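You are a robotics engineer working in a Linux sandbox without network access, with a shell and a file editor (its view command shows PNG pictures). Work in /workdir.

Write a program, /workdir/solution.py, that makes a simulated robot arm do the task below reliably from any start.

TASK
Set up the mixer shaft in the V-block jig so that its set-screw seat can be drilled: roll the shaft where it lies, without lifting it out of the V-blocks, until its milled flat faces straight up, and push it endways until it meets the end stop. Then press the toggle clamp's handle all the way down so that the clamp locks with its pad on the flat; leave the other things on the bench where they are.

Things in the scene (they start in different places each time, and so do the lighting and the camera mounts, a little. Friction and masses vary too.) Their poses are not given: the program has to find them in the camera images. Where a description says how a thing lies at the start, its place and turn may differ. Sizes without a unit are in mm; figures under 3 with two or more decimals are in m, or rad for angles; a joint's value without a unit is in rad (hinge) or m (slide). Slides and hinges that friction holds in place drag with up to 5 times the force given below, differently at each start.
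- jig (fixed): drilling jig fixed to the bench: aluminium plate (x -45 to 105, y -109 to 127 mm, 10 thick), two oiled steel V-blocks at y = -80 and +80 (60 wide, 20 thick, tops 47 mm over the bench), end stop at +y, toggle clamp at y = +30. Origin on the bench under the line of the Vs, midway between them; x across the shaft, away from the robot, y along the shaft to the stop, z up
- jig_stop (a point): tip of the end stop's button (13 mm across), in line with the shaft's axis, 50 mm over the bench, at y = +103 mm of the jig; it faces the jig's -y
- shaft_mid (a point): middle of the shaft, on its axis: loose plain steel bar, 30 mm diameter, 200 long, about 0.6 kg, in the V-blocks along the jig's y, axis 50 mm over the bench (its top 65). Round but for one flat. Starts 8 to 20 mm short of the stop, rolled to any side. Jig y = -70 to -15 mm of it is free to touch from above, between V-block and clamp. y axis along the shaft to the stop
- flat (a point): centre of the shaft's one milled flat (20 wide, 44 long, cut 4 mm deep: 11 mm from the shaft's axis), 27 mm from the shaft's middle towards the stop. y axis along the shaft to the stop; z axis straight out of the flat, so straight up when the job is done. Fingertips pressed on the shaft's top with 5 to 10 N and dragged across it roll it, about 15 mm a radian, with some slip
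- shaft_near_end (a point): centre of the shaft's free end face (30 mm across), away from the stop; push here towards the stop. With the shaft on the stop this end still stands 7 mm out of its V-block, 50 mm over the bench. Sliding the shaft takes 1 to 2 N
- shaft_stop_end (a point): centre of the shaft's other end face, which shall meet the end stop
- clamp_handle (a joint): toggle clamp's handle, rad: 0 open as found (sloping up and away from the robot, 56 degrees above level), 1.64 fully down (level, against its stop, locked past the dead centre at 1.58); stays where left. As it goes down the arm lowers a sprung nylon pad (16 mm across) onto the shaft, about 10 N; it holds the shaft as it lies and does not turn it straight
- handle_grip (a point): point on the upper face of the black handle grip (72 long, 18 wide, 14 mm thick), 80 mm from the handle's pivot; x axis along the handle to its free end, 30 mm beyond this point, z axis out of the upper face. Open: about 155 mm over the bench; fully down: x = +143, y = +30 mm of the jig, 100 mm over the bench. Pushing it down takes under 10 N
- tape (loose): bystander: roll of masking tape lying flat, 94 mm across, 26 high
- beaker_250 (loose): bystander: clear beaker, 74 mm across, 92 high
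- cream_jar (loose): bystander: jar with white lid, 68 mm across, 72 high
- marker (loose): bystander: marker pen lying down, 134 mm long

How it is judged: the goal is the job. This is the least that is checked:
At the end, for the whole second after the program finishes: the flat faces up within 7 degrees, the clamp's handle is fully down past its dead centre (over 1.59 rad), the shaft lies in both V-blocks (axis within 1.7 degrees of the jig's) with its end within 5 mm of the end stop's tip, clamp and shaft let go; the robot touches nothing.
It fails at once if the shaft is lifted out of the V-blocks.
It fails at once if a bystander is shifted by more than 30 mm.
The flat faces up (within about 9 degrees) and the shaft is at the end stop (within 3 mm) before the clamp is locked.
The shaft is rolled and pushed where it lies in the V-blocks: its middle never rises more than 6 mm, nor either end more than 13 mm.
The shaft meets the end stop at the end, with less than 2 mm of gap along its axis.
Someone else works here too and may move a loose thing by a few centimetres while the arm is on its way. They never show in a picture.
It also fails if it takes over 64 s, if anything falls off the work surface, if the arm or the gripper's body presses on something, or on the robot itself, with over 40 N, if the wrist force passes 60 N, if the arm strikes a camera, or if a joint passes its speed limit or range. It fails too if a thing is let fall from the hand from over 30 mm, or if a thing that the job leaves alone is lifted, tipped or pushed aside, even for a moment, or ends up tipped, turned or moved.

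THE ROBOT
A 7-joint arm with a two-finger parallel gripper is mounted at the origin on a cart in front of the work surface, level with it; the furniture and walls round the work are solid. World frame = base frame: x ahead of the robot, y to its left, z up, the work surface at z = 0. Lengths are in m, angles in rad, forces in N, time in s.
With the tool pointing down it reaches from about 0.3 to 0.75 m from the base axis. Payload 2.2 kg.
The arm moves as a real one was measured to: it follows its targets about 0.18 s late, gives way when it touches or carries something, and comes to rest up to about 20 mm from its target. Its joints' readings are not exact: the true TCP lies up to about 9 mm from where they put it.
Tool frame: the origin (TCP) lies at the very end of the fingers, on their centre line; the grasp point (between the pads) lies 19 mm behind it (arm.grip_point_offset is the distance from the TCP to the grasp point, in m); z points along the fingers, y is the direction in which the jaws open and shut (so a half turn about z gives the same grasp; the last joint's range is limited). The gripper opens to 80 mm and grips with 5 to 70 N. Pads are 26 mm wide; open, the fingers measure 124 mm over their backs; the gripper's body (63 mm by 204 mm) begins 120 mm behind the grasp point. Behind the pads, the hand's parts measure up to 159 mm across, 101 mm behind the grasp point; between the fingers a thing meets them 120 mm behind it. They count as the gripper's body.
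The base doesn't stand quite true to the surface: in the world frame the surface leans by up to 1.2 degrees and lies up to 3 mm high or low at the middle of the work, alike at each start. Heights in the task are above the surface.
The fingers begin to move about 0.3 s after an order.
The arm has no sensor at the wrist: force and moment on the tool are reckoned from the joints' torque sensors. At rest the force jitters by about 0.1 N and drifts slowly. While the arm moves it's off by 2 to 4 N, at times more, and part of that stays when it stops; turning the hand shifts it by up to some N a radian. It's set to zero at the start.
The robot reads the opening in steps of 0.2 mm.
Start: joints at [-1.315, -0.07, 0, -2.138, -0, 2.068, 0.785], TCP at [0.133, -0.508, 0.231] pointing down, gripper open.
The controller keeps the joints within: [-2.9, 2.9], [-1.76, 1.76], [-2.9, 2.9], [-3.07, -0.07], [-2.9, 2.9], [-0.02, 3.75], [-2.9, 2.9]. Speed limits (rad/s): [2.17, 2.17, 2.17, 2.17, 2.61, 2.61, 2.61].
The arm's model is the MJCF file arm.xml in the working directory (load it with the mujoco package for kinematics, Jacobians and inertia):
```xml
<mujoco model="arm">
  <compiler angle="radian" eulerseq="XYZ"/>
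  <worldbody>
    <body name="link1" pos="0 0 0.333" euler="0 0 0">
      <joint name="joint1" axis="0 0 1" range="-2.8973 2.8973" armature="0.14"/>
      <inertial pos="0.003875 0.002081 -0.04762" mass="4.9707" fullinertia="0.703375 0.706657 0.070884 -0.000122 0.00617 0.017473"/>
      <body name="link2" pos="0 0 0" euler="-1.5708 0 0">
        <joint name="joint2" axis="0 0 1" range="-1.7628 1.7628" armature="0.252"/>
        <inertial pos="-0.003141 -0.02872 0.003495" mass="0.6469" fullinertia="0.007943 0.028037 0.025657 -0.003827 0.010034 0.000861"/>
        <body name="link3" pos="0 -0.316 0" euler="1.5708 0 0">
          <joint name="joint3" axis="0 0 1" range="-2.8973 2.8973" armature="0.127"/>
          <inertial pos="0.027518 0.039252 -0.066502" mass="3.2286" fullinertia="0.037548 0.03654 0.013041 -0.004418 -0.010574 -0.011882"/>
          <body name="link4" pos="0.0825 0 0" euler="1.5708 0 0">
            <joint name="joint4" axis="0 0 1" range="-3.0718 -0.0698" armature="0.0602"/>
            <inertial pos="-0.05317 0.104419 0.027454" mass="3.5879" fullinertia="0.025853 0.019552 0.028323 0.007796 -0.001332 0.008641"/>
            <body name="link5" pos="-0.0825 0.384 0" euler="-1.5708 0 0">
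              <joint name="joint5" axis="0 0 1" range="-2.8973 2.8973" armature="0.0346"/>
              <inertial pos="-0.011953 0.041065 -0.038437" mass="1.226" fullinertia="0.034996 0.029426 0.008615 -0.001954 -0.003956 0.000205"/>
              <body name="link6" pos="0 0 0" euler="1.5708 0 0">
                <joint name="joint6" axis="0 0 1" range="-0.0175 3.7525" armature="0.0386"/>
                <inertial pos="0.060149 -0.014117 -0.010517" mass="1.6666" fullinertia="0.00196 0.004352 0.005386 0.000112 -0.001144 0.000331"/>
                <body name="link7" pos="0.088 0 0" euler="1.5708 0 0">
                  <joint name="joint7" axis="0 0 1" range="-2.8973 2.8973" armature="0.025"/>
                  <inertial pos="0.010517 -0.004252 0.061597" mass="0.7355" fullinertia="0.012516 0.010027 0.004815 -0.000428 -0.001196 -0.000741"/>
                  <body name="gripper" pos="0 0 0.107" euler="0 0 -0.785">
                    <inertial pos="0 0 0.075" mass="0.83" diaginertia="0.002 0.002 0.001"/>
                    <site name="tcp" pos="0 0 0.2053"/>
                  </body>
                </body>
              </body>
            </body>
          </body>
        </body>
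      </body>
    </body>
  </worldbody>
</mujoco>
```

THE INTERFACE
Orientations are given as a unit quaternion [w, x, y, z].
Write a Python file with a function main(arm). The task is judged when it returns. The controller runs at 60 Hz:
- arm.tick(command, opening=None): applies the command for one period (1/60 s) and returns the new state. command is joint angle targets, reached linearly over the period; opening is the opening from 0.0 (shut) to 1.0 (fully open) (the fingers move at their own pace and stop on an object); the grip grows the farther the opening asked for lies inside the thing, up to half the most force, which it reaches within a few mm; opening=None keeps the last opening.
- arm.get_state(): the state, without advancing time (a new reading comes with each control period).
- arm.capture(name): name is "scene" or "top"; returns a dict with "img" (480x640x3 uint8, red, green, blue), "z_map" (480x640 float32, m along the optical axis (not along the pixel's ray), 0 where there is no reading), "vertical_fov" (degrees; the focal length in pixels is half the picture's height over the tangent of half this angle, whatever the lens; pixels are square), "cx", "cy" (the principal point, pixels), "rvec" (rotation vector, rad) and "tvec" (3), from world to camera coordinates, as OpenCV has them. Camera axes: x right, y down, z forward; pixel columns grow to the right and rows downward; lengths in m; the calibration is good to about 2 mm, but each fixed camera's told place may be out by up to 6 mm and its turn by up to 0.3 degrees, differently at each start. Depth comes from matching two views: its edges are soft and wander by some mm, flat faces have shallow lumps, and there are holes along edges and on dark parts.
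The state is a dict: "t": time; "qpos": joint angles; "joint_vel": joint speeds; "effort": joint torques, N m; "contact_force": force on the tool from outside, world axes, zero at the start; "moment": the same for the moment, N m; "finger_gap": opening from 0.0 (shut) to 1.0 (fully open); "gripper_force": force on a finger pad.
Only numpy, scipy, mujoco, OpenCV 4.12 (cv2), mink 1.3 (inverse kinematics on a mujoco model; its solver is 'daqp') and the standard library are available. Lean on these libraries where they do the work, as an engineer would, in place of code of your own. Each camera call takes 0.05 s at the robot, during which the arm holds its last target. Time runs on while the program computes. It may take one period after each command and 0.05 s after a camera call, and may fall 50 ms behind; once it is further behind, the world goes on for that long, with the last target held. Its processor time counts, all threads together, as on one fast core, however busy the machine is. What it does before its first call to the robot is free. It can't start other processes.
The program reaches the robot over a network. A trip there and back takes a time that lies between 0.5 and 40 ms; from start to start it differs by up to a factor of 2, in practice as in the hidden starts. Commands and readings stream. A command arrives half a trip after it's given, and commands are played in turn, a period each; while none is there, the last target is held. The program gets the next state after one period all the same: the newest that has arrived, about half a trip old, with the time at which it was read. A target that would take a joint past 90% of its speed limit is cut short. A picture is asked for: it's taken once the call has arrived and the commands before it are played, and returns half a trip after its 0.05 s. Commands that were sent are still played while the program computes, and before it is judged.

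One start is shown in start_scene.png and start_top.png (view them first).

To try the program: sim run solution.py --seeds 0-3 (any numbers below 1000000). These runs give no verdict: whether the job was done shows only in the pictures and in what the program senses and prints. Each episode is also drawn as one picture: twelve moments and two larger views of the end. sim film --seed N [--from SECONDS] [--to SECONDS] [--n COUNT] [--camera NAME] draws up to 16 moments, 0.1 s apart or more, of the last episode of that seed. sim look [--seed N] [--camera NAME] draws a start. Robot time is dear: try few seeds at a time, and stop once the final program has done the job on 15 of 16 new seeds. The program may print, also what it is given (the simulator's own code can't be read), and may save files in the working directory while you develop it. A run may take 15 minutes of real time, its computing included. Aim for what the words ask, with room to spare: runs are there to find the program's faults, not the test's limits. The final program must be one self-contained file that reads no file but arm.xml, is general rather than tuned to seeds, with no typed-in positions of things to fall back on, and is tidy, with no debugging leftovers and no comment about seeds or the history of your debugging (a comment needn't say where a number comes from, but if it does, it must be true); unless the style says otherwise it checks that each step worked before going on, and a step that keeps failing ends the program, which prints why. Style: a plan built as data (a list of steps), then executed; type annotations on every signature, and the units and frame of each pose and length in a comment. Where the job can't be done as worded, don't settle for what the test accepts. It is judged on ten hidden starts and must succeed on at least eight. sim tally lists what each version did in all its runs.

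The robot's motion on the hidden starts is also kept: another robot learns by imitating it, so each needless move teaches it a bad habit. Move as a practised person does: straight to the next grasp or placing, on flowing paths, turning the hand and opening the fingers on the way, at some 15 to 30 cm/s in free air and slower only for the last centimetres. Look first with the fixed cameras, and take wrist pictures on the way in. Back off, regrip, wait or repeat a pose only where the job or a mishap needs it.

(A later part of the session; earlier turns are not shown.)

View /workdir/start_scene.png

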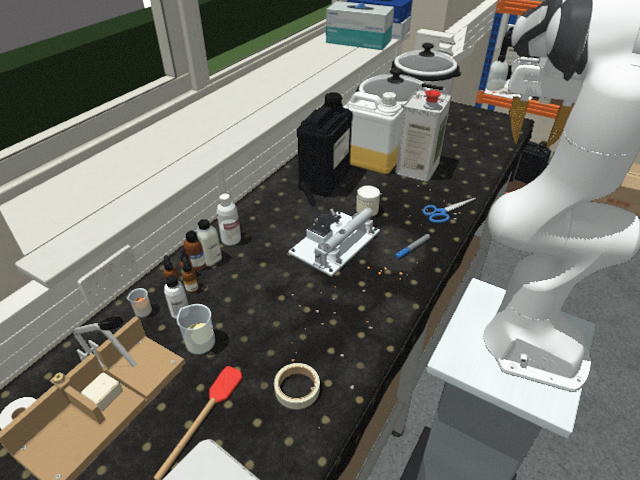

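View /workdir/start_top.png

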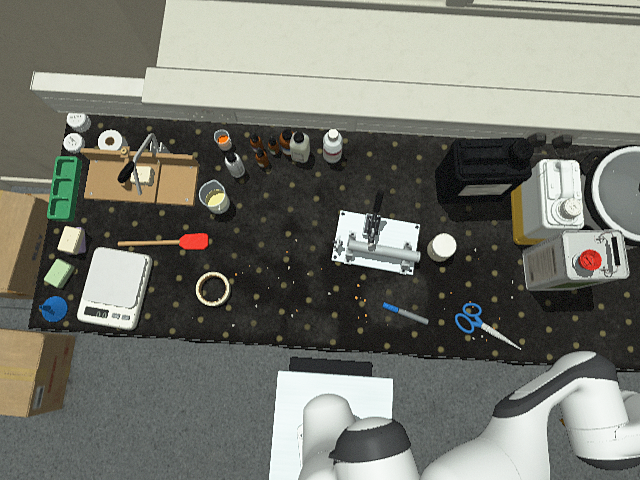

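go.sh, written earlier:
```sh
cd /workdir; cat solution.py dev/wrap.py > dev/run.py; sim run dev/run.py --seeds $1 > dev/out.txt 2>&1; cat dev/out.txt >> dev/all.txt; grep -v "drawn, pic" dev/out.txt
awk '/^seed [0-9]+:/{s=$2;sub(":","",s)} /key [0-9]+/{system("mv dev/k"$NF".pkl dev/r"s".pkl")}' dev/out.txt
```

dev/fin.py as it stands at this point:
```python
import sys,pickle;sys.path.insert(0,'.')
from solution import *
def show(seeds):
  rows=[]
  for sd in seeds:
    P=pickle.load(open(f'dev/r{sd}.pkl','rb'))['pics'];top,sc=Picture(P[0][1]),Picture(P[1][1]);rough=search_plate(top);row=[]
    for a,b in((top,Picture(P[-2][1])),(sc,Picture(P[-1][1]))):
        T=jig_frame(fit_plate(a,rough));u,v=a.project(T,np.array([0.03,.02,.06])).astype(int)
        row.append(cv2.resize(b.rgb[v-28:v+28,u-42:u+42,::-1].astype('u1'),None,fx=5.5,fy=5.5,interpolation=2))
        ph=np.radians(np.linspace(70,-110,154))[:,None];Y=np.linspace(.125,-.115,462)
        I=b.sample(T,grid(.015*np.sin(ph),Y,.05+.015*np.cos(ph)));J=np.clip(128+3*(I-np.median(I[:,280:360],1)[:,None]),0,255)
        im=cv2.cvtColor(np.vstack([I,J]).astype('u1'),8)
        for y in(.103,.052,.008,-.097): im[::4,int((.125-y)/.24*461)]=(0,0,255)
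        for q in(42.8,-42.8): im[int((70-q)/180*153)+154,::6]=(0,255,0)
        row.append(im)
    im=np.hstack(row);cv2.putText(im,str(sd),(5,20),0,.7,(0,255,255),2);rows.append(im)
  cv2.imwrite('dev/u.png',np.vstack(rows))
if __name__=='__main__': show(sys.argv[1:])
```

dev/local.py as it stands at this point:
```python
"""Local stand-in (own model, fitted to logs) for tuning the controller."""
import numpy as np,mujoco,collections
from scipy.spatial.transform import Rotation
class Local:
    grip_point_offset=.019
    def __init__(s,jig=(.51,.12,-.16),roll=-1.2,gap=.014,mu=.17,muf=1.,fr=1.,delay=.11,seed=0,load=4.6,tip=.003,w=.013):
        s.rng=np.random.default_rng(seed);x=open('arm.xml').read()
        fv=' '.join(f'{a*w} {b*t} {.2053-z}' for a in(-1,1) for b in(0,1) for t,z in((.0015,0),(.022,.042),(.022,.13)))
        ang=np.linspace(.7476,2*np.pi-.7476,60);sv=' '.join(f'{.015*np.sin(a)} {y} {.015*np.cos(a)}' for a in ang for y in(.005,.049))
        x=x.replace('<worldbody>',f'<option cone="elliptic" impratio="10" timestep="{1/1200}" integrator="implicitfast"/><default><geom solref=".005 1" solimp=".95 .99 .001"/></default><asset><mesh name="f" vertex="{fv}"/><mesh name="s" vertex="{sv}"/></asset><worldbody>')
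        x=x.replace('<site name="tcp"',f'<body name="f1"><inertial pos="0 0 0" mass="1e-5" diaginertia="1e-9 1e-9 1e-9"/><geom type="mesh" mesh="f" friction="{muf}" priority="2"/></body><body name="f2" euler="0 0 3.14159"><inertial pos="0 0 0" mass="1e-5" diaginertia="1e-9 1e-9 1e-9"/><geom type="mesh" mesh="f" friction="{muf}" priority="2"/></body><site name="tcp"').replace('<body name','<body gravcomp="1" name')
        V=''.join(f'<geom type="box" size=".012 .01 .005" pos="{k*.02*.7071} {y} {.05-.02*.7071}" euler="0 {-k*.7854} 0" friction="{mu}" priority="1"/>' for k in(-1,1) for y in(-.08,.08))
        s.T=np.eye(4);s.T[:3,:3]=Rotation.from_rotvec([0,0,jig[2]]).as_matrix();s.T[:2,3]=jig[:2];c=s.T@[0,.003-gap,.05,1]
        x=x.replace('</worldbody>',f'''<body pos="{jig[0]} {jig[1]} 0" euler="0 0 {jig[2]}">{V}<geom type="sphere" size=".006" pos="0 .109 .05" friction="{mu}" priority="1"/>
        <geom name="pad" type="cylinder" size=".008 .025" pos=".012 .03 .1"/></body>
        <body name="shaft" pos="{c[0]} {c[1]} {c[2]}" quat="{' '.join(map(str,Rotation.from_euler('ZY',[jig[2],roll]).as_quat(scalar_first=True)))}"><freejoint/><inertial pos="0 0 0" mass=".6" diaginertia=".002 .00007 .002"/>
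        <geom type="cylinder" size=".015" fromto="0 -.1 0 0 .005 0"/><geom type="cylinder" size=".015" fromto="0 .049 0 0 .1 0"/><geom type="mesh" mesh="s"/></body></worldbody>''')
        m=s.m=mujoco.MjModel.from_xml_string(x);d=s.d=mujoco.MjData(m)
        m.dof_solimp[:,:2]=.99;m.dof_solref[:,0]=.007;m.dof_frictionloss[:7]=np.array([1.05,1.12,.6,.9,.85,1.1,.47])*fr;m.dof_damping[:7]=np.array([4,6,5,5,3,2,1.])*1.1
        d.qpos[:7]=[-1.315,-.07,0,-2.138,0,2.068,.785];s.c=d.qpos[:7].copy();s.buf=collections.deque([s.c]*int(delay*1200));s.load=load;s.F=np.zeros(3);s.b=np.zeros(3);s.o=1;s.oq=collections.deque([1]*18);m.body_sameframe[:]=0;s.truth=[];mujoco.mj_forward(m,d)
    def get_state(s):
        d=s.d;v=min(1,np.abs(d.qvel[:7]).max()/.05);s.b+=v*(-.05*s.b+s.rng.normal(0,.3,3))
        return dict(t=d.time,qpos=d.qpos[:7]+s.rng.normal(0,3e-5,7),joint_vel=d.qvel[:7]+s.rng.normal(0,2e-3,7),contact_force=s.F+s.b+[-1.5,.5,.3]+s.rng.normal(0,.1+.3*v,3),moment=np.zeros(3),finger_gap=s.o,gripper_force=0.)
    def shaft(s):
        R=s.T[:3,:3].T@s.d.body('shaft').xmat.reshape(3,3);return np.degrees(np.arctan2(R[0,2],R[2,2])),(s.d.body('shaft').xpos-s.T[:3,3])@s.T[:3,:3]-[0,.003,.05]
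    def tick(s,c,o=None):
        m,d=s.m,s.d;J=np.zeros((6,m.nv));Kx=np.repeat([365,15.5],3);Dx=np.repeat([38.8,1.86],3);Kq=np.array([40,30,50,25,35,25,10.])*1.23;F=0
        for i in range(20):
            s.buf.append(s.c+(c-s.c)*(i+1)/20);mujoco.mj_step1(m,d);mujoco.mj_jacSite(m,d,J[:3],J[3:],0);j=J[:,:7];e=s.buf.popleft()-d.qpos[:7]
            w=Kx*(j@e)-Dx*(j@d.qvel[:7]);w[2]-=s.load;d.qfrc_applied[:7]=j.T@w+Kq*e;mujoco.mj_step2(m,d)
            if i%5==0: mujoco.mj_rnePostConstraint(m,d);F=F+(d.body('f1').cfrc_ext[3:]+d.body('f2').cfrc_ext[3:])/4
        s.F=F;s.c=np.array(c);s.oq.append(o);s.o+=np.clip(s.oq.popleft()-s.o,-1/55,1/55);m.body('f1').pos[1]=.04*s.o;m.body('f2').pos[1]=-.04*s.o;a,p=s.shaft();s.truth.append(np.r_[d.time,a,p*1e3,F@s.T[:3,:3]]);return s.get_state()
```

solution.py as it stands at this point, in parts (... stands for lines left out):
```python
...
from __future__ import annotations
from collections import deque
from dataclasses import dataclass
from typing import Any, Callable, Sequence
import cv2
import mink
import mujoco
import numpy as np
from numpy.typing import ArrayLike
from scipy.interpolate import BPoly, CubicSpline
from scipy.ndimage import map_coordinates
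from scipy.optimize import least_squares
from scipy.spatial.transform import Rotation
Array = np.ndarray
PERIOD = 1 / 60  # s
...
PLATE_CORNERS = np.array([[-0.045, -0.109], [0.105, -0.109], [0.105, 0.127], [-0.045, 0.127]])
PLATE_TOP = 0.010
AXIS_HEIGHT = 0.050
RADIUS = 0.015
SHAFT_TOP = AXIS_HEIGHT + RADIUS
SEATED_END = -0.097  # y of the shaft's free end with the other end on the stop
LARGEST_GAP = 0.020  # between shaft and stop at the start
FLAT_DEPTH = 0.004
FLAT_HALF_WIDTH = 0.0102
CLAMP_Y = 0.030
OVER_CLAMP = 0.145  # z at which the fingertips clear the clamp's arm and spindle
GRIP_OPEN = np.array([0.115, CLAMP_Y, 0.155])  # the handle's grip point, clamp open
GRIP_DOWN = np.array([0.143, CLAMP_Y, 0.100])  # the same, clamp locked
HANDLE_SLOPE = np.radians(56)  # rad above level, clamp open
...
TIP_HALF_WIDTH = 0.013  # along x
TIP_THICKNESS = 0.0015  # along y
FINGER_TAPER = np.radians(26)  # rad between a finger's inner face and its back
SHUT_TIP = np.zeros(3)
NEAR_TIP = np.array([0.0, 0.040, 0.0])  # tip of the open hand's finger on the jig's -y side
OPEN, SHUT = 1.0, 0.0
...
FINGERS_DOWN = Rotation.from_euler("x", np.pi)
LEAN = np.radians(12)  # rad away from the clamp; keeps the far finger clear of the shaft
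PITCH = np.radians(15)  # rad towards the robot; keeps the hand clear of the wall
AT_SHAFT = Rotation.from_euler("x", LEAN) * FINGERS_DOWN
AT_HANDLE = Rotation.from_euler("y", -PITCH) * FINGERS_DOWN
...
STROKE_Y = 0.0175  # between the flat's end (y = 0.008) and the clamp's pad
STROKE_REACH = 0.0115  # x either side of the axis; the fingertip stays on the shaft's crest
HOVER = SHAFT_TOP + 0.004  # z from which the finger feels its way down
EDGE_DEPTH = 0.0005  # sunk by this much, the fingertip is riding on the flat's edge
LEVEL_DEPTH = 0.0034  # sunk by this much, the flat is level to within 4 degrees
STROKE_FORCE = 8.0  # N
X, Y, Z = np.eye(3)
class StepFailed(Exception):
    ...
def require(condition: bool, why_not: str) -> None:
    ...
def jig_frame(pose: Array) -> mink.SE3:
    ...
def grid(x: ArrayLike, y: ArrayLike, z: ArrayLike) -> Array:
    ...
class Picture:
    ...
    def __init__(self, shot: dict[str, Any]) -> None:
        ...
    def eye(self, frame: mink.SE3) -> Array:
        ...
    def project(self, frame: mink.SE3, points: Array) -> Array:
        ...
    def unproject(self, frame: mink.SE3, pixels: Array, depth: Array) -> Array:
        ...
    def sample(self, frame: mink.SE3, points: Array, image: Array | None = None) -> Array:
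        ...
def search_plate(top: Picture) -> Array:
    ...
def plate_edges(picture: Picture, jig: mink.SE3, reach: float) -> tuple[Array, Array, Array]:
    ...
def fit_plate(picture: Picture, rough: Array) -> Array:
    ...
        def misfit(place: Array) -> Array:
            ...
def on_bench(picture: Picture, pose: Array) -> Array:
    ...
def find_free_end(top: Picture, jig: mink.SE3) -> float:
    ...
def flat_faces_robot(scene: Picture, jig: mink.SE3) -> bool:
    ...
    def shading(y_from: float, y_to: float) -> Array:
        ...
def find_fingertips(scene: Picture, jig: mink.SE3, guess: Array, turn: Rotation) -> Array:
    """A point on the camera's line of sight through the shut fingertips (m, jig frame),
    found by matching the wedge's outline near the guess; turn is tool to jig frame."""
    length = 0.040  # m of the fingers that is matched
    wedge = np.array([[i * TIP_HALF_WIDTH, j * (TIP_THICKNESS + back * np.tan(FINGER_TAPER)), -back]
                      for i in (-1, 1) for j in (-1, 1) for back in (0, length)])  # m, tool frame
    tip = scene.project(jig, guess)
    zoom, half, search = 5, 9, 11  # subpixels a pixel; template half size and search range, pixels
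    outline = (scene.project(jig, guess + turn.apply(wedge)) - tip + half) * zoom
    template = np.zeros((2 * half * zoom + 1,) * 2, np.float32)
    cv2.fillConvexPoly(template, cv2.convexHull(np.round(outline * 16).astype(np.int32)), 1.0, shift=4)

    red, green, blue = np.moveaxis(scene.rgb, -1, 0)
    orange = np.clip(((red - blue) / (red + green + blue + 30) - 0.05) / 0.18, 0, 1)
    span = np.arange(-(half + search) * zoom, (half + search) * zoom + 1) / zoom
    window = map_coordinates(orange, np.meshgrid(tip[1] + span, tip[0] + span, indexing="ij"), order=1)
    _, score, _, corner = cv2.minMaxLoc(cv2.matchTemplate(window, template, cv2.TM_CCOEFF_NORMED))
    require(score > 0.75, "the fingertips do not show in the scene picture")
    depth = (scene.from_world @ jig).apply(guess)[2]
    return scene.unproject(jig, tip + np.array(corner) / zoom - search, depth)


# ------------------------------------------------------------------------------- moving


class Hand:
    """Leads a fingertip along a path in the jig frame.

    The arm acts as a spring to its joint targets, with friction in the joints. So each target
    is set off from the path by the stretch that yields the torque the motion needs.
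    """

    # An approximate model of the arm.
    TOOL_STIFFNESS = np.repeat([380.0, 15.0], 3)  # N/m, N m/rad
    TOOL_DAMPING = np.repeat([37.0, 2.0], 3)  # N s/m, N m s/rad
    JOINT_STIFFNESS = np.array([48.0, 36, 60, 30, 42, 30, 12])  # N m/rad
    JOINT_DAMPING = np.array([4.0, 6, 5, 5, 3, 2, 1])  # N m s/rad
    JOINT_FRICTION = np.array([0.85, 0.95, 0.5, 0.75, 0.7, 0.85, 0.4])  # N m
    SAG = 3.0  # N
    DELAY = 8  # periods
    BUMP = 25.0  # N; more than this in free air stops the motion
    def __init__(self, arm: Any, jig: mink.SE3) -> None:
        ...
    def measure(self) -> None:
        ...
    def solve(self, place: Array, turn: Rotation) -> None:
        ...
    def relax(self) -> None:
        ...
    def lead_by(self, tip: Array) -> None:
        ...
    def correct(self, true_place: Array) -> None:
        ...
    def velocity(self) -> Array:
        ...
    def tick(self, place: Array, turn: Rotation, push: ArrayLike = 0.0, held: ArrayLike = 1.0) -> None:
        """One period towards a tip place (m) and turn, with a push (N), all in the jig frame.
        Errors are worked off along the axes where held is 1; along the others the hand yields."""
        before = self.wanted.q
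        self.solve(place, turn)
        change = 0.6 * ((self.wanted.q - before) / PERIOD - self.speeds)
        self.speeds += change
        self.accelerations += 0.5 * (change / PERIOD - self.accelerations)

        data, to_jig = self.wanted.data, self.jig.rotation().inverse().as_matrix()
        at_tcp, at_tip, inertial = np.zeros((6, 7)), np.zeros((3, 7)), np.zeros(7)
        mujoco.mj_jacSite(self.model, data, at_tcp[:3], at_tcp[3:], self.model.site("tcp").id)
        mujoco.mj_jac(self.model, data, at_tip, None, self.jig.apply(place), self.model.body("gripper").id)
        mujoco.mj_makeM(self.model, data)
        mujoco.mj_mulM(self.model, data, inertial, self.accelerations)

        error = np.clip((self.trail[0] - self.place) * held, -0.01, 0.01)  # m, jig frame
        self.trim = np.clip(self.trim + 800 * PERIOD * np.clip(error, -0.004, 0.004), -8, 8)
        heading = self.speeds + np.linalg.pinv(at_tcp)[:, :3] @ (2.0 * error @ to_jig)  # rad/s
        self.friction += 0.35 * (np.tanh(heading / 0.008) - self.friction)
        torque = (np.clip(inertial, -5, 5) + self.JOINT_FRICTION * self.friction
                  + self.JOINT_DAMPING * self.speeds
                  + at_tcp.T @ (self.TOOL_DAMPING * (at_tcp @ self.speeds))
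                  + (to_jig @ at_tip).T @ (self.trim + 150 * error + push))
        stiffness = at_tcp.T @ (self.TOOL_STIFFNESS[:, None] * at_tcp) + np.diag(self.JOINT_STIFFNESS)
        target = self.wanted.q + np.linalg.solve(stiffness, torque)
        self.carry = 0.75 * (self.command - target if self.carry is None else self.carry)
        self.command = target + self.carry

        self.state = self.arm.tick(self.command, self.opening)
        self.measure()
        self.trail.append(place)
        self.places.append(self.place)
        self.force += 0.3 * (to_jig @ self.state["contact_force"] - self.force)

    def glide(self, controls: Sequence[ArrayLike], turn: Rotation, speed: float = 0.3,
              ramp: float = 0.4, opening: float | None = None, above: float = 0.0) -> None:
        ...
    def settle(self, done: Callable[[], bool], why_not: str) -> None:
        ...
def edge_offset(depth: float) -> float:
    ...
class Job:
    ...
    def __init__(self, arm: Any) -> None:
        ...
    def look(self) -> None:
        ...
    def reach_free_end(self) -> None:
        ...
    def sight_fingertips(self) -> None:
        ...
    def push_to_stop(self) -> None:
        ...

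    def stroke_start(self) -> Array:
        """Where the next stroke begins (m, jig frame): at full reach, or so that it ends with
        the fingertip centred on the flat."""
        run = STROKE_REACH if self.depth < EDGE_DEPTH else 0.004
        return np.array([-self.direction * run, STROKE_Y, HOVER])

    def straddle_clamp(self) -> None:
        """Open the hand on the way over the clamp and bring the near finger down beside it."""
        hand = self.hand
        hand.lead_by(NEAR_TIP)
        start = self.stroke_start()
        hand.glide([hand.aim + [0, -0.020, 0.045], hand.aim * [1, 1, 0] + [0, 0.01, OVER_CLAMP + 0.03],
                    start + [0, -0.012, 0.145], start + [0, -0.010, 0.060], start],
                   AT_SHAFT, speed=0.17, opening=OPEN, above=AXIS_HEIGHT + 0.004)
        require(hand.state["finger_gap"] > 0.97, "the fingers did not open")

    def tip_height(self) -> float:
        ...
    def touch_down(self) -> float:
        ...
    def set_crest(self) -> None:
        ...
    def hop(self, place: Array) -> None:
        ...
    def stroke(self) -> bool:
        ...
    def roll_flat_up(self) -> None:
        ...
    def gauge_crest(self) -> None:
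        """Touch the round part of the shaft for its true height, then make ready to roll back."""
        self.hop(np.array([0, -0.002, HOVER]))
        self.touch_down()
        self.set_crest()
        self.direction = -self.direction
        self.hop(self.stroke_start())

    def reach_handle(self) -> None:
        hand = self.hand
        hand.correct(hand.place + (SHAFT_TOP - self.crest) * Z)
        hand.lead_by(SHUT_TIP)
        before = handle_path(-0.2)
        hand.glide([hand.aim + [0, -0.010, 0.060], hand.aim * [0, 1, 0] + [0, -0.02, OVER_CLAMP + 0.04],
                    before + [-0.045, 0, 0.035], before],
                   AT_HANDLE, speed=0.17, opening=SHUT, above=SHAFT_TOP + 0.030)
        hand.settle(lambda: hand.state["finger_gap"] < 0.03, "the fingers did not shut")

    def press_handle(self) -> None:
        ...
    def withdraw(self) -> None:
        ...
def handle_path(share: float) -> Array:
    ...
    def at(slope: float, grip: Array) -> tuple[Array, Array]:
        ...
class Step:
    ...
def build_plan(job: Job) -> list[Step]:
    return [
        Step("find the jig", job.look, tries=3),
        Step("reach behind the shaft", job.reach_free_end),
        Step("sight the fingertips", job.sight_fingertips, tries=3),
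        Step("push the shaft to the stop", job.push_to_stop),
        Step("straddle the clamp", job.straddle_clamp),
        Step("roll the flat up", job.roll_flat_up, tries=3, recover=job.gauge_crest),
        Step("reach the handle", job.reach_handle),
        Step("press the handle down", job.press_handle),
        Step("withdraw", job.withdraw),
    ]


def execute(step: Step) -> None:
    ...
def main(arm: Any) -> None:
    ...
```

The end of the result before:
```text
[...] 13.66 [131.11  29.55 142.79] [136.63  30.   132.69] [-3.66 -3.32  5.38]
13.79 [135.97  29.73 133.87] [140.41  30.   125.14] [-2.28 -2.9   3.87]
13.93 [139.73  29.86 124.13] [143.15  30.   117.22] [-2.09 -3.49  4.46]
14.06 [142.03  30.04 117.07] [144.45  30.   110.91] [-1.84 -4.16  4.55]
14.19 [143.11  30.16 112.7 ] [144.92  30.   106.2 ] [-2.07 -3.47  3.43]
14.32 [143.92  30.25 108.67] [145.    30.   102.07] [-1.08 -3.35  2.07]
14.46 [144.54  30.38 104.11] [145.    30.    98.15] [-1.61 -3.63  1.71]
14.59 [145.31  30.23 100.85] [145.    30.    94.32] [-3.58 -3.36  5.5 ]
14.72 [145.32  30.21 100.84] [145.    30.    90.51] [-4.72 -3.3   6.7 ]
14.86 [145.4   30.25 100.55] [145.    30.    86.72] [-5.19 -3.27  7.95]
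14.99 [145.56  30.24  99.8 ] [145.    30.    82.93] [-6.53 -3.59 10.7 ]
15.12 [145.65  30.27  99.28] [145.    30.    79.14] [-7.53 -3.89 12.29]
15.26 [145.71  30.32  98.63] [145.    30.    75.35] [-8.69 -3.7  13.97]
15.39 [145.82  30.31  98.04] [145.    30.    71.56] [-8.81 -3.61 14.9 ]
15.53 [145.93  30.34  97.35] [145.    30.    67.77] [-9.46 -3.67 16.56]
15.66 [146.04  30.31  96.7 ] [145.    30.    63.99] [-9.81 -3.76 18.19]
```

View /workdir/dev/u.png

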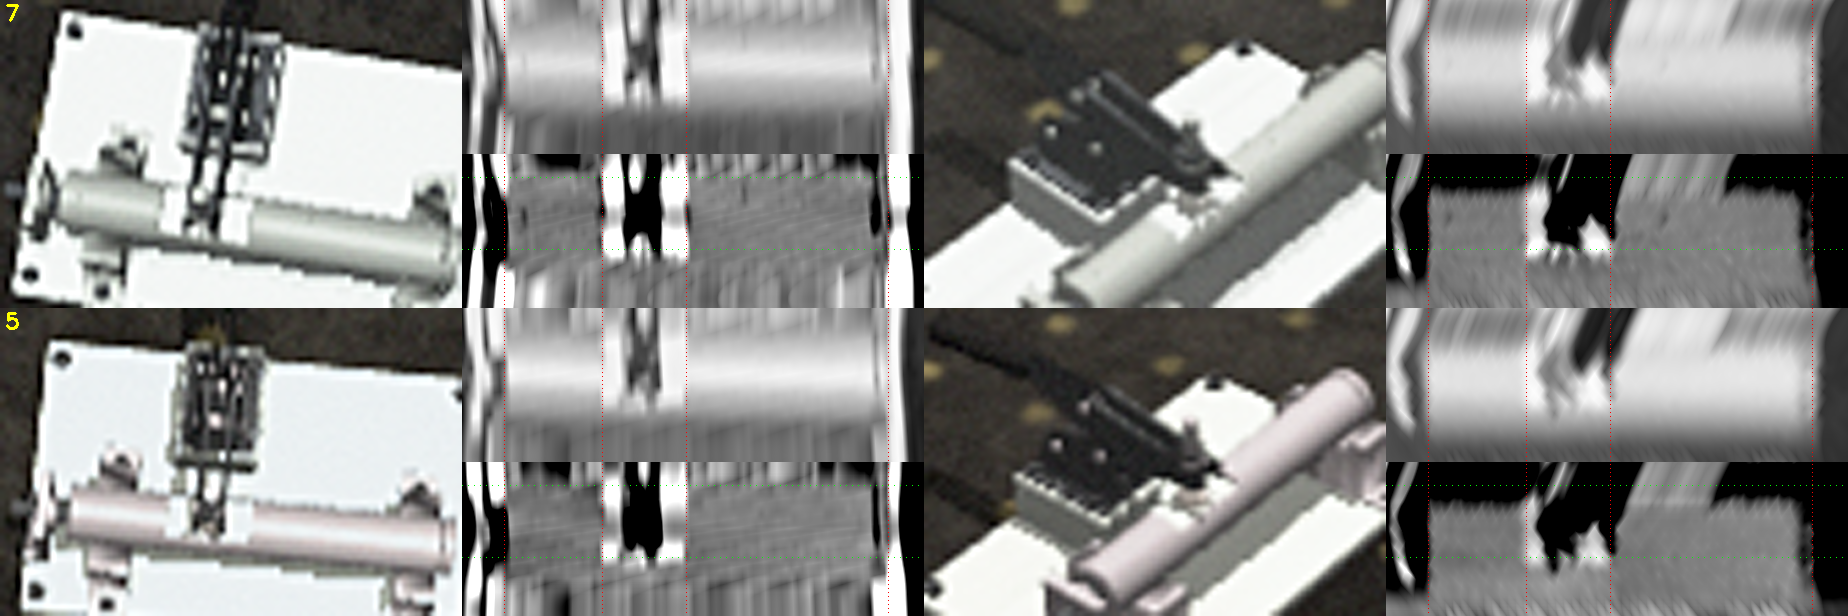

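```bash
cd /workdir; cat > dev/idn3.py <<'E'
import numpy as np,pickle,mujoco,sys
from scipy.optimize import least_squares
from scipy.signal import lfilter
from scipy.spatial.transform import Rotation
from multiprocessing import Pool
np.set_printoptions(precision=3,suppress=True,linewidth=160)
sd=sys.argv[1];yaw={'7':-.163,'5':-.13}[sd]
L=pickle.load(open(f'dev/r{sd}.pkl','rb'))['log'];g=lambda k:np.array([l[k] for l in L])
t,q,qc,F,tcp,tag=[g(k) for k in('t','q','cmd','F','tcp','tag')]
F[1:]=(F[1:]-.7*F[:-1])/.3
free=np.isin(tag,['straddle_clamp','reach_handle','hop']);F0=np.median(F[free],0);print(F0)
con=((np.convolve(np.linalg.norm(F-F0,axis=1),np.ones(9)/9,'same')>2.8)&(t>3.3)&(tag!='after'))
con|=(tag=='after')&(np.linalg.norm(F-F0,axis=1)>5)
Fe=Rotation.from_rotvec([0,0,yaw]).apply((F-F0)*con[:,None])
m=mujoco.MjModel.from_xml_path('arm.xml');d=mujoco.MjData(m);h=m.opt.timestep=1/300;m.opt.gravity[:]=0
m.dof_solimp[:,:2]=.99;m.dof_solref[:,0]=.007
ts=np.arange(t[0],t[-1],h);I=lambda Y,tt,t0=t:np.array([np.interp(tt,t0,y) for y in Y.T]).T
FE=I(Fe,ts);t2=np.c_[t-1/60+1e-6,t].ravel();qc2=np.stack([np.vstack([qc[:1],qc[:-1]]),qc],1).reshape(-1,7)
def sim(p):
    mujoco.mj_resetData(m,d);d.qpos[:]=q[0];m.dof_frictionloss[:]=abs(p[8:15])
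    Kx=np.repeat([400*p[0],15*p[1]],3);Dx=np.repeat([37*p[2],2*p[3]],3);Kq=np.array([40,30,50,25,35,25,10.])*p[4];m.dof_damping[:]=np.array([4,6,5,5,3,2,1.])*p[5]
    C=I(qc2,ts-p[6]*.05,t2);a=np.exp(-h/(p[16]*.05+1e-4));C=lfilter([1-a],[1,-a],C-C[0],axis=0)+C[0];J=np.zeros((6,7));Jt=np.zeros((3,7));Q=[]
    for i in range(len(ts)):
        mujoco.mj_step1(m,d);mujoco.mj_jac(m,d,J[:3],J[3:],d.site_xpos[0]-d.site_xmat[0][2::3]*p[15]*.1,8);mujoco.mj_jacSite(m,d,Jt,None,0);e=C[i]-d.qpos
        w=Kx*(J@e)-Dx*(J@d.qvel);w[2]-=p[7]
        d.qfrc_applied[:]=J.T@w+Kq*e+Jt.T@FE[i];mujoco.mj_step2(m,d);Q.append(d.qpos.copy())
    return I(np.array(Q),t,ts)
wt=np.where(con,.4,1)[:,None]
def res(p): return ((sim(p)-q)*wt).ravel()
if __name__=='__main__':
  p=np.r_[1,1,1,1,1,1,1.5,4,1,1,.6,1,.8,1,.4,.5,.5]
  with Pool(4) as P:
    def jac(p):
        r=P.map(res,[p]+[p+.02*e for e in np.eye(len(p))]);return np.array([(a-r[0])/.02 for a in r[1:]]).T
    r=least_squares(res,p,jac,bounds=(np.r_[np.zeros(7),-5,np.zeros(7),-2,0],10),max_nfev=20)
  print('K,D',r.x[:6],'delay',r.x[6]*.05,'load',r.x[7],'fr',r.x[8:15],'back',r.x[15]*.1,'tau',r.x[16]*.05,(sim(r.x)-q).std(0)*1e3)
E
export OMP_NUM_THREADS=1; python dev/idn3.py 7;python dev/idn3.py 5
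```

```text
[-2.183  0.192  0.721]
K,D [0.861 1.223 0.896 1.159 1.043 1.13 ] delay 0.1008590175933371 load 4.100308070557008 fr [0.721 0.903 0.519 0.753 0.777 0.816 0.418] back 0.15294234213220229 tau 0.0075007329821557365 [1.729 2.401 1.36  2.926 1.727 2.026 3.696]
[-0.213 -3.3    0.003]
K,D [0.972 1.25  0.968 1.168 0.961 1.064] delay 0.09161699288694028 load 4.2593906104978645 fr [0.619 1.112 0.577 0.765 0.696 0.742 0.41 ] back 0.17857519435200153 tau 0.0017119472490782887 [1.047 2.316 1.263 2.295 2.451 2.634 2.591]
```

```bash
cd /workdir; python - <<'E'
s=open('solution.py').read()
def rep(a,b):
    global s
    assert s.count(a)>=1,a
    s=s.replace(a,b)
rep("TOOL_STIFFNESS = np.repeat([380.0, 15.0], 3)","FLANGE_STIFFNESS = np.repeat([375.0, 18.0], 3)")
rep("TOOL_DAMPING = np.repeat([37.0, 2.0], 3)","FLANGE_DAMPING = np.repeat([35.0, 2.2], 3)")
rep("TOOL_STIFFNESS","FLANGE_STIFFNESS");rep("TOOL_DAMPING","FLANGE_DAMPING")
rep("[48.0, 36, 60, 30, 42, 30, 12]","[40.0, 30, 50, 25, 35, 25, 10]")
rep("[0.85, 0.95, 0.5, 0.75, 0.7, 0.85, 0.4]","[0.6, 0.9, 0.5, 0.68, 0.65, 0.7, 0.37]")
rep("SAG = 3.0","SAG = 4.0");rep("DELAY = 8","DELAY = 7")
rep("""        mujoco.mj_jacSite(self.model, data, at_tcp[:3], at_tcp[3:], self.model.site("tcp").id)
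        mujoco.mj_jac(self.model, data, at_tip, None, self.jig.apply(place), self.model.body("gripper").id)
""","""        gripper = self.model.body("gripper").id
        mujoco.mj_jacBody(self.model, data, at_flange[:3], at_flange[3:], gripper)
        mujoco.mj_jac(self.model, data, at_tip, None, self.jig.apply(place), gripper)
""")
rep("at_tcp","at_flange")
open('solution.py','w').write(s)
s=open('dev/local.py').read()
rep("[1.05,1.12,.6,.9,.85,1.1,.47]","[.68,1.,.55,.76,.74,.78,.41]");rep("delay=.11","delay=.1");rep("load=4.6","load=4.2")
rep("np.repeat([365,15.5],3);Dx=np.repeat([38.8,1.86],3);Kq=np.array([40,30,50,25,35,25,10.])*1.23","np.repeat([370,18.5],3);Dx=np.repeat([35,2.3],3);Kq=np.array([40,30,50,25,35,25,10.])")
rep("mujoco.mj_jacSite(m,d,J[:3],J[3:],0)","mujoco.mj_jacBody(m,d,J[:3],J[3:],8)")
open('dev/local.py','w').write(s)
E
cat > dev/e3.py <<'E'
def _exp(job):
    h=job.hand
    def away():
        _TAG[0]='away';h.relax();h.glide([h.aim+[0,-.01,.07],h.aim+[0,-.01,.14],np.array([-.15,-.3,.25])],AT_SHAFT,speed=.45);[h.tick(h.aim,h.aim_turn) for _ in range(8)]
        for c in('top','scene'):job.arm.capture(c)
    def rock(N):
        idle=job.touch_down();push=0;_TAG[0]='rock'
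        for i in range(200):
            push-=3*PERIOD*(N-(h.force[2]-idle));h.tick(h.aim,AT_SHAFT,[0 if i<50 else N*.6*np.sin((i-50)/150*2*np.pi),0,push],held=0)
    away();s=np.array([0,STROKE_Y,HOVER]);h.glide([s+[0,-.01,.2],s+[0,-.01,.14],s+[0,-.01,.06],s],AT_SHAFT,speed=.3);[h.tick(h.aim,h.aim_turn) for _ in range(15)]
    rock(16);away();s=np.array([0,-.01,HOVER]);h.glide([s+[0,-.01,.2],s+[0,-.01,.14],s+[0,-.01,.06],s],AT_SHAFT,speed=.3);[h.tick(h.aim,h.aim_turn) for _ in range(15)]
    idle=job.touch_down();push=0;_TAG[0]='crest'
    for i in range(90):
        push-=3*PERIOD*(4+i*.2-(h.force[2]-idle));h.tick(h.aim,AT_SHAFT,[0,0,push],held=0)
    job.hop(s)
_bp=build_plan
def build_plan(job): return _bp(job)[:6]+[Step('exp',lambda:_exp(job))]
E
sed 's#dev/wrap.py >#dev/wrap.py dev/e3.py >#' dev/go.sh > dev/go3.sh; bash dev/go3.sh 7,5
python - <<'E'
import pickle,numpy as np
np.set_printoptions(precision=2,suppress=True,linewidth=150)
for s in(7,5):
  print(s)
  L=pickle.load(open(f'dev/r{s}.pkl','rb'))['log']
  for tag,n in(('stroke',6),('rock',10),('crest',10)):
   for l in [l for l in L if l['tag']==tag][::n]: print(tag,round(l['t'],2),l['tcp']*1e3,round(l['ref'][0]*1e3,1),'h',round(l['h']*1e3,2),l['F'],np.degrees(l['Rerr'][1]).round(2))
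E
```

```text
seed 7: ran (26.91 s, 0.17 s of it while the program computed)
  peaks (forces smoothed over 0.04 s; joint_speed as a share of its limit): {'wrist_N': 22.18, 'joint_speed': 0.67}
  printed:
    look t=0.3 at [-261.  -684.6  234.2] F=[0. 0. 0.] dir 1.0 depth 0.0 crest 0.0 back 0.0
    reach_free_end t=3.1 at [  -0.4 -128.9   57.3] F=[-2.2  0.1 -0.7] dir 1.0 depth 0.0 crest 0.0 back 0.0
    correct [-4.4  3.6 -2.2]
    correct [-1.7  2.1  2.4]
    push_to_stop t=4.2 at [  -2.7 -101.8   51.9] F=[-3.7 -4.8  2.4] dir 1.0 depth 0.0 crest 0.0 back 0.0
    straddle_clamp t=6.3 at [-11.7  18.   66. ] F=[-2.5  0.3  0.4] dir 1.0 depth 0.0 crest 0.0 back 0.0
    stroke t=7.7 at [ 7.3 21.5 63.7] F=[-5.1 -0.7  8.2] dir 1.0 depth 0.5 crest 64.2 back 0.0
    stroke t=9.7 at [ 0.  18.  60.5] F=[-5.8 -2.7  9.8] dir 1.0 depth 3.6 crest 64.2 back 0.4
    Done: shaft on the stop, flat up, clamp locked
    key 38176
seed 5: ran (28.11 s, 0.19 s of it while the program computed)
  peaks (forces smoothed over 0.04 s; joint_speed as a share of its limit): {'wrist_N': 20.6, 'joint_speed': 0.51}
  printed:
    look t=0.3 at [-366.2 -548.4  231. ] F=[0. 0. 0.] dir -1.0 depth 0.0 crest 0.0 back 0.0
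    reach_free_end t=2.9 at [  -1.  -135.2   60. ] F=[-0.8 -3.  -0.5] dir -1.0 depth 0.0 crest 0.0 back 0.0
    correct [ 1.3  4.1 -1.2]
    correct [-0.3  0.5  0.4]
    push_to_stop t=4.3 at [  -0.2 -101.8   51.9] F=[-1.4 -8.2  2.1] dir -1.0 depth 0.0 crest 0.0 back 0.0
    straddle_clamp t=6.4 at [11.6 17.1 68.2] F=[-0.1 -2.9 -0.6] dir -1.0 depth 0.0 crest 0.0 back 0.0
    stroke t=8.3 at [-3.7 18.6 61.4] F=[ 1.6 -4.   7. ] dir -1.0 depth 2.2 crest 63.6 back 0.1
    stroke t=10.7 at [ 1.1 17.  60.1] F=[ 4.5 -3.8  7.9] dir -1.0 depth 3.5 crest 63.6 back 0.2
    Done: shaft on the stop, flat up, clamp locked
    key 71033
2 run
7
stroke 6.33 [-11.76  18.05  65.76] -11.5 h 65.71 [-2.53  0.41  0.61] 0.25
stroke 6.43 [-11.37  18.38  66.47] -11.5 h 66.44 [-2.75  0.34  1.98] 0.16
stroke 6.53 [-11.41  18.35  66.34] -11.5 h 66.31 [-2.09  0.14  2.8 ] 0.17
stroke 6.63 [-11.46  18.29  65.  ] -11.5 h 64.96 [-1.48  0.26  3.62] 0.2
stroke 6.73 [-11.17  18.39  64.17] -11.5 h 64.14 [-1.47  0.74  5.69] 0.18
stroke 6.83 [-11.2   18.56  64.12] -11.5 h 64.09 [-1.87  0.09  6.17] 0.18
stroke 6.93 [-10.58  18.85  64.45] -10.5 h 64.43 [-2.75 -0.72  5.72] 0.09
stroke 7.03 [-8.55 19.81 64.99] -8.4 h 64.99 [-3.2  -0.51  3.23] -0.03
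stroke 7.13 [-5.48 21.24 64.47] -6.0 h 64.48 [-3.23 -1.06  3.66] -0.11
stroke 7.23 [-3.12 21.23 63.78] -3.6 h 63.79 [-5.8  -1.36  8.29] -0.13
stroke 7.33 [-0.9  21.34 63.93] -1.1 h 63.93 [-5.02 -0.62  7.64] -0.21
stroke 7.43 [ 0.59 21.39 63.75] 1.4 h 63.75 [-5.93 -0.69  9.5 ] -0.14
stroke 7.53 [ 2.53 21.44 63.81] 3.9 h 63.81 [-5.95 -0.9   8.33] -0.1
stroke 7.63 [ 4.94 21.46 63.79] 6.4 h 63.78 [-5.33 -1.22  8.59] -0.11
stroke 8.32 [-9.46 17.61 69.28] -4.0 h 69.18 [-2.72 -1.29  0.3 ] 0.62
stroke 8.42 [-8.88 17.54 66.9 ] -4.0 h 66.82 [-1.23 -0.16  0.74] 0.52
stroke 8.52 [-7.8  17.45 66.34] -4.0 h 66.28 [-1.53 -0.48  1.25] 0.43
stroke 8.62 [-5.72 17.58 64.8 ] -4.0 h 64.78 [-1.47 -0.84  1.68] 0.15
stroke 8.72 [-5.25 17.67 62.99] -4.0 h 62.98 [-3.15 -0.76  3.36] 0.13
stroke 8.82 [-5.04 17.93 63.  ] -4.0 h 62.99 [-3.35 -1.24  4.58] 0.11
stroke 8.92 [-4.94 18.07 62.99] -3.9 h 62.98 [-3.4  -1.57  4.24] 0.1
stroke 9.02 [-4.6  18.19 63.15] -3.1 h 63.14 [-3.47 -1.11  3.78] 0.07
stroke 9.12 [-4.52 18.26 62.54] -2.0 h 62.53 [-3.68 -1.23  4.71] 0.12
stroke 9.22 [-3.87 18.34 62.14] -0.8 h 62.14 [-3.78 -2.14  6.07] 0.13
stroke 9.32 [-2.98 18.22 61.67] 0.4 h 61.66 [-4.1  -2.67  6.43] 0.14
stroke 9.42 [-1.82 18.18 61.15] 1.6 h 61.14 [-4.15 -3.05  6.71] 0.14
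stroke 9.52 [-0.61 18.09 60.59] 2.8 h 60.59 [-4.86 -2.89  8.58] 0.15
stroke 9.62 [-0.18 17.97 60.46] 4.0 h 60.46 [-5.61 -2.14 10.12] 0.25
stroke 9.72 [ 0.01 17.97 60.54] 5.2 h 60.54 [-5.66 -2.61  9.88] 0.35
rock 14.2 [-1.36 17.59 60.78] -0.0 h 60.77 [-4.04 -1.83  5.31] 0.23
rock 14.37 [-1.3  17.55 60.79] -0.0 h 60.78 [-4.98 -2.27  5.91] 0.25
rock 14.53 [-1.75 17.4  60.4 ] -0.0 h 60.4 [-3.44 -1.5   7.87] 0.3
rock 14.7 [-1.99 17.3  59.94] -0.0 h 59.93 [-2.66 -1.18 11.57] 0.34
rock 14.87 [-2.13 17.29 59.66] -0.0 h 59.65 [-2.1  -1.34 14.9 ] 0.37
rock 15.03 [-2.16 17.24 59.57] -0.0 h 59.55 [-1.63 -1.35 16.32] 0.38
rock 15.2 [-2.16 17.22 59.54] -0.0 h 59.52 [-1.55 -1.23 16.77] 0.38
rock 15.37 [-1.66 17.2  59.65] -0.0 h 59.65 [-4.06 -1.31 16.6 ] 0.3
rock 15.53 [-1.3  17.19 59.72] -0.0 h 59.71 [-7.15 -0.97 16.41] 0.23
rock 15.7 [-0.97 17.14 59.78] -0.0 h 59.77 [-8.81 -1.06 16.74] 0.18
rock 15.87 [-0.95 17.14 59.75] -0.0 h 59.74 [-9.58 -0.68 17.07] 0.17
rock 16.03 [-0.97 17.16 59.7 ] -0.0 h 59.7 [-9.45 -0.65 17.71] 0.18
rock 16.2 [-1.07 17.26 59.6 ] -0.0 h 59.6 [-9.16 -1.49 18.79] 0.19
rock 16.37 [-1.51 17.36 59.36] -0.0 h 59.36 [-7.17 -2.22 20.33] 0.22
rock 16.53 [-1.84 17.43 59.26] -0.0 h 59.25 [-4.78 -2.87 21.77] 0.24
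rock 16.7 [-2.27 17.44 59.36] -0.0 h 59.35 [-1.43 -2.83 19.32] 0.25
rock 16.87 [-2.57 17.51 59.43] -0.0 h 59.41 [ 1.46 -2.89 17.36] 0.25
rock 17.03 [-2.68 17.52 59.44] -0.0 h 59.43 [ 2.55 -3.04 16.66] 0.26
rock 17.2 [-2.66 17.54 59.5 ] -0.0 h 59.48 [ 2.61 -3.04 16.17] 0.25
rock 17.37 [-2.61 17.51 59.54] -0.0 h 59.53 [ 2.37 -2.85 15.64] 0.25
crest 22.01 [-1.38 -9.31 62.73] 0.0 h 62.72 [-3.05  0.04  5.37] 0.16
crest 22.18 [-1.14 -9.17 62.28] 0.0 h 62.28 [-4.13 -0.38  6.51] 0.13
crest 22.34 [-1.15 -9.18 62.3 ] 0.0 h 62.29 [-4.28 -0.31  6.53] 0.14
crest 22.51 [-1.12 -9.22 62.31] 0.0 h 62.3 [-4.25 -0.42  6.64] 0.13
crest 22.68 [-1.33 -9.28 62.15] 0.0 h 62.15 [-3.8   0.16  6.87] 0.15
crest 22.84 [-1.77 -9.44 61.53] 0.0 h 61.53 [-2.68  0.3   8.46] 0.22
crest 23.01 [-2.19 -9.61 60.68] 0.0 h 60.67 [-2.3   0.2  12.03] 0.31
crest 23.18 [-2.54 -9.72 59.98] 0.0 h 59.97 [-1.84  0.75 14.54] 0.38
crest 23.34 [-2.82 -9.88 59.43] 0.0 h 59.41 [-0.96  0.78 15.72] 0.44
crest 23.51 [-3.08 -9.94 58.86] -3.1 h 58.83 [-1.88  1.07 17.2 ] 0.49
crest 23.68 [-2.18 -9.56 59.58] -3.1 h 59.56 [-2.59  0.43 15.73] 0.36
crest 23.84 [-0.96 -8.94 68.87] -2.8 h 68.87 [-1.65  0.13  0.54] 0.01
crest 24.01 [-0.73 -9.22 77.46] -0.1 h 77.46 [-2.86  0.07  1.26] -0.05
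5
stroke 6.41 [11.63 17.25 68.24] 11.5 h 68.28 [-0.17 -2.81 -0.49] 0.19
stroke 6.51 [11.88 17.41 68.7 ] 11.5 h 68.73 [ 0.31 -2.02  0.59] 0.13
stroke 6.61 [11.7  17.36 68.17] 11.5 h 68.2 [ 0.33 -2.46  0.38] 0.18
stroke 6.71 [11.66 17.31 66.64] 11.5 h 66.68 [ 1.22 -3.49  0.47] 0.2
stroke 6.81 [11.82 17.24 64.64] 11.5 h 64.68 [ 1.09 -3.85  1.05] 0.19
stroke 6.91 [12.01 17.36 63.57] 11.5 h 63.61 [-0.26 -3.87  3.12] 0.17
stroke 7.01 [12.12 17.39 63.62] 11.5 h 63.66 [-0.93 -3.81  3.76] 0.16
stroke 7.11 [11.51 17.98 63.49] 10.8 h 63.53 [-0.14 -5.03  3.87] 0.19
stroke 7.21 [10.35 18.15 63.65] 8.8 h 63.66 [ 2.35 -5.91  3.82] 0.03
stroke 7.31 [ 9.65 18.34 63.51] 6.5 h 63.47 [ 3.17 -6.5   4.18] -0.27
stroke 7.41 [ 8.71 18.37 63.47] 4.0 h 63.39 [ 3.88 -6.26  5.03] -0.48
stroke 7.51 [ 6.91 18.4  63.35] 1.5 h 63.28 [ 3.96 -5.23  6.17] -0.55
stroke 7.61 [ 4.44 18.44 63.15] -1.0 h 63.11 [ 4.01 -5.12  6.62] -0.52
stroke 7.71 [ 1.02 18.64 62.65] -3.5 h 62.64 [ 3.26 -5.79  6.88] -0.39
stroke 7.81 [-1.94 18.62 61.99] -5.5 h 62.0 [ 1.6  -4.89  6.83] -0.3
stroke 7.91 [-2.11 18.66 61.93] -6.9 h 61.95 [ 1.33 -4.82  6.26] -0.46
stroke 8.01 [-2.18 18.61 61.93] -8.2 h 61.95 [ 1.51 -4.45  6.23] -0.55
stroke 8.11 [-2.29 18.57 61.85] -9.4 h 61.87 [ 1.89 -4.02  6.69] -0.65
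stroke 8.21 [-3.04 18.64 61.63] -10.6 h 61.66 [ 1.6  -4.07  7.18] -0.67
stroke 8.89 [ 3.39 17.48 70.81] 4.0 h 70.81 [-0.04 -4.03  0.13] -0.02
stroke 8.99 [ 2.89 17.19 67.98] 4.0 h 67.99 [-0.27 -3.94 -0.17] 0.12
stroke 9.09 [ 3.29 16.74 65.45] 4.0 h 65.45 [-0.24 -2.83  0.28] 0.09
stroke 9.19 [ 3.79 16.61 63.11] 4.0 h 63.11 [ 0.58 -2.3   1.05] 0.03
stroke 9.29 [ 3.95 16.63 61.45] 4.0 h 61.45 [ 0.19 -2.75  3.45] 0.03
stroke 9.39 [ 4.01 16.78 61.37] 4.0 h 61.37 [-0.55 -3.5   5.47] 0.02
stroke 9.49 [ 4.03 17.04 61.4 ] 3.9 h 61.4 [-0.77 -4.23  5.66] 0.02
stroke 9.59 [ 3.81 17.25 61.38] 3.1 h 61.38 [-0.47 -5.26  5.44] 0.02
stroke 9.69 [ 3.64 17.1  61.17] 2.0 h 61.17 [ 0.37 -4.93  6.25] -0.01
stroke 9.79 [ 3.53 17.08 61.05] 0.8 h 61.04 [ 1.04 -4.54  6.9 ] -0.1
stroke 9.89 [ 3.41 17.05 60.94] -0.4 h 60.93 [ 1.11 -4.34  7.43] -0.22
stroke 9.99 [ 3.32 17.08 60.93] -1.6 h 60.91 [ 1.92 -4.45  7.24] -0.35
stroke 10.09 [ 3.23 17.07 60.93] -2.8 h 60.9 [ 2.54 -4.57  7.11] -0.48
stroke 10.19 [ 3.13 17.09 60.89] -4.0 h 60.85 [ 3.26 -4.46  6.91] -0.61
stroke 10.29 [ 2.82 17.04 60.74] -5.2 h 60.7 [ 3.5  -4.43  6.96] -0.7
stroke 10.39 [ 2.06 17.07 60.42] -6.4 h 60.39 [ 3.9  -4.63  7.62] -0.74
stroke 10.49 [ 1.62 17.05 60.3 ] -7.6 h 60.27 [ 3.68 -3.79  7.72] -0.83
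stroke 10.59 [ 1.34 17.1  60.21] -8.8 h 60.19 [ 4.01 -3.64  7.47] -0.95
stroke 10.69 [ 1.12 17.1  60.17] -10.0 h 60.15 [ 4.36 -3.74  7.78] -1.07
rock 15.28 [-0.59 17.25 60.57] -0.0 h 60.57 [-3.72 -3.62  5.28] 0.12
rock 15.45 [-0.6  17.26 60.57] -0.0 h 60.57 [-3.58 -3.61  4.97] 0.12
rock 15.62 [-0.96 17.19 60.12] -0.0 h 60.12 [-2.16 -3.13  7.44] 0.18
rock 15.78 [-1.2  17.16 59.65] -0.0 h 59.65 [-1.39 -3.36 12.25] 0.22
rock 15.95 [-1.34 17.17 59.43] -0.0 h 59.42 [-1.31 -2.97 14.82] 0.25
rock 16.12 [-1.35 17.14 59.38] -0.0 h 59.37 [-1.24 -2.98 15.86] 0.25
rock 16.28 [-1.31 17.16 59.4 ] -0.0 h 59.39 [-1.28 -2.92 16.04] 0.25
rock 16.45 [-0.8  17.08 59.52] -0.0 h 59.52 [-3.49 -2.96 15.53] 0.16
rock 16.62 [-0.45 17.   59.61] -0.0 h 59.61 [-5.5  -2.55 15.44] 0.09
rock 16.78 [-0.26 16.95 59.66] -0.0 h 59.66 [-7.11 -2.45 15.63] 0.06
rock 16.95 [-0.27 16.96 59.62] -0.0 h 59.62 [-7.64 -2.55 16.16] 0.06
rock 17.12 [-0.34 17.04 59.51] -0.0 h 59.51 [-7.78 -2.91 16.86] 0.07
rock 17.28 [-0.45 17.08 59.39] -0.0 h 59.39 [-7.37 -2.92 18.03] 0.09
rock 17.45 [-0.77 17.09 59.18] -0.0 h 59.17 [-6.   -3.21 19.83] 0.12
rock 17.62 [-1.2  17.21 59.12] -0.0 h 59.11 [-3.37 -3.52 19.56] 0.18
rock 17.78 [-1.59 17.25 59.18] -0.0 h 59.17 [ 0.02 -3.39 17.43] 0.21
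rock 17.95 [-1.86 17.26 59.21] -0.0 h 59.2 [ 2.62 -3.48 15.94] 0.22
rock 18.12 [-1.97 17.28 59.21] -0.0 h 59.2 [ 3.73 -3.45 15.53] 0.23
rock 18.28 [-1.97 17.28 59.21] -0.0 h 59.2 [ 3.76 -3.57 15.23] 0.23
rock 18.45 [-1.89 17.28 59.31] -0.0 h 59.31 [ 3.57 -3.4  14.78] 0.22
crest 23.24 [-0.79 -9.63 62.26] 0.0 h 62.26 [-2.27 -3.87  5.41] 0.14
crest 23.41 [-0.62 -9.65 62.04] 0.0 h 62.04 [-3.34 -3.83  7.16] 0.12
crest 23.57 [-0.65 -9.69 62.  ] 0.0 h 62.0 [-3.39 -3.9   7.28] 0.12
crest 23.74 [-0.66 -9.67 62.  ] 0.0 h 62.0 [-3.44 -4.    7.28] 0.12
crest 23.91 [-0.64 -9.64 62.02] 0.0 h 62.02 [-3.5  -4.09  7.37] 0.12
crest 24.07 [-1.13 -9.68 61.67] 0.0 h 61.66 [-2.86 -4.28  7.71] 0.17
crest 24.24 [-1.64 -9.71 60.81] 0.0 h 60.81 [-2.13 -4.67 10.27] 0.26
crest 24.41 [-2.03 -9.74 60.  ] 0.0 h 59.99 [-1.38 -4.29 12.61] 0.34
crest 24.57 [-2.37 -9.8  59.27] 0.0 h 59.25 [-1.01 -3.99 14.82] 0.41
crest 24.74 [-2.52 -9.84 58.54] -2.5 h 58.53 [-0.55 -4.05 17.42] 0.45
crest 24.91 [-1.25 -9.84 60.2 ] -2.5 h 60.2 [-1.75 -3.96 13.17] 0.24
crest 25.07 [-0.47 -9.29 71.  ] -2.3 h 71.0 [ 0.46 -3.39 -0.02] -0.08
crest 25.24 [-1.15 -9.21 78.72] -0.1 h 78.72 [ 0.45 -3.81  1.3 ] -0.01
```

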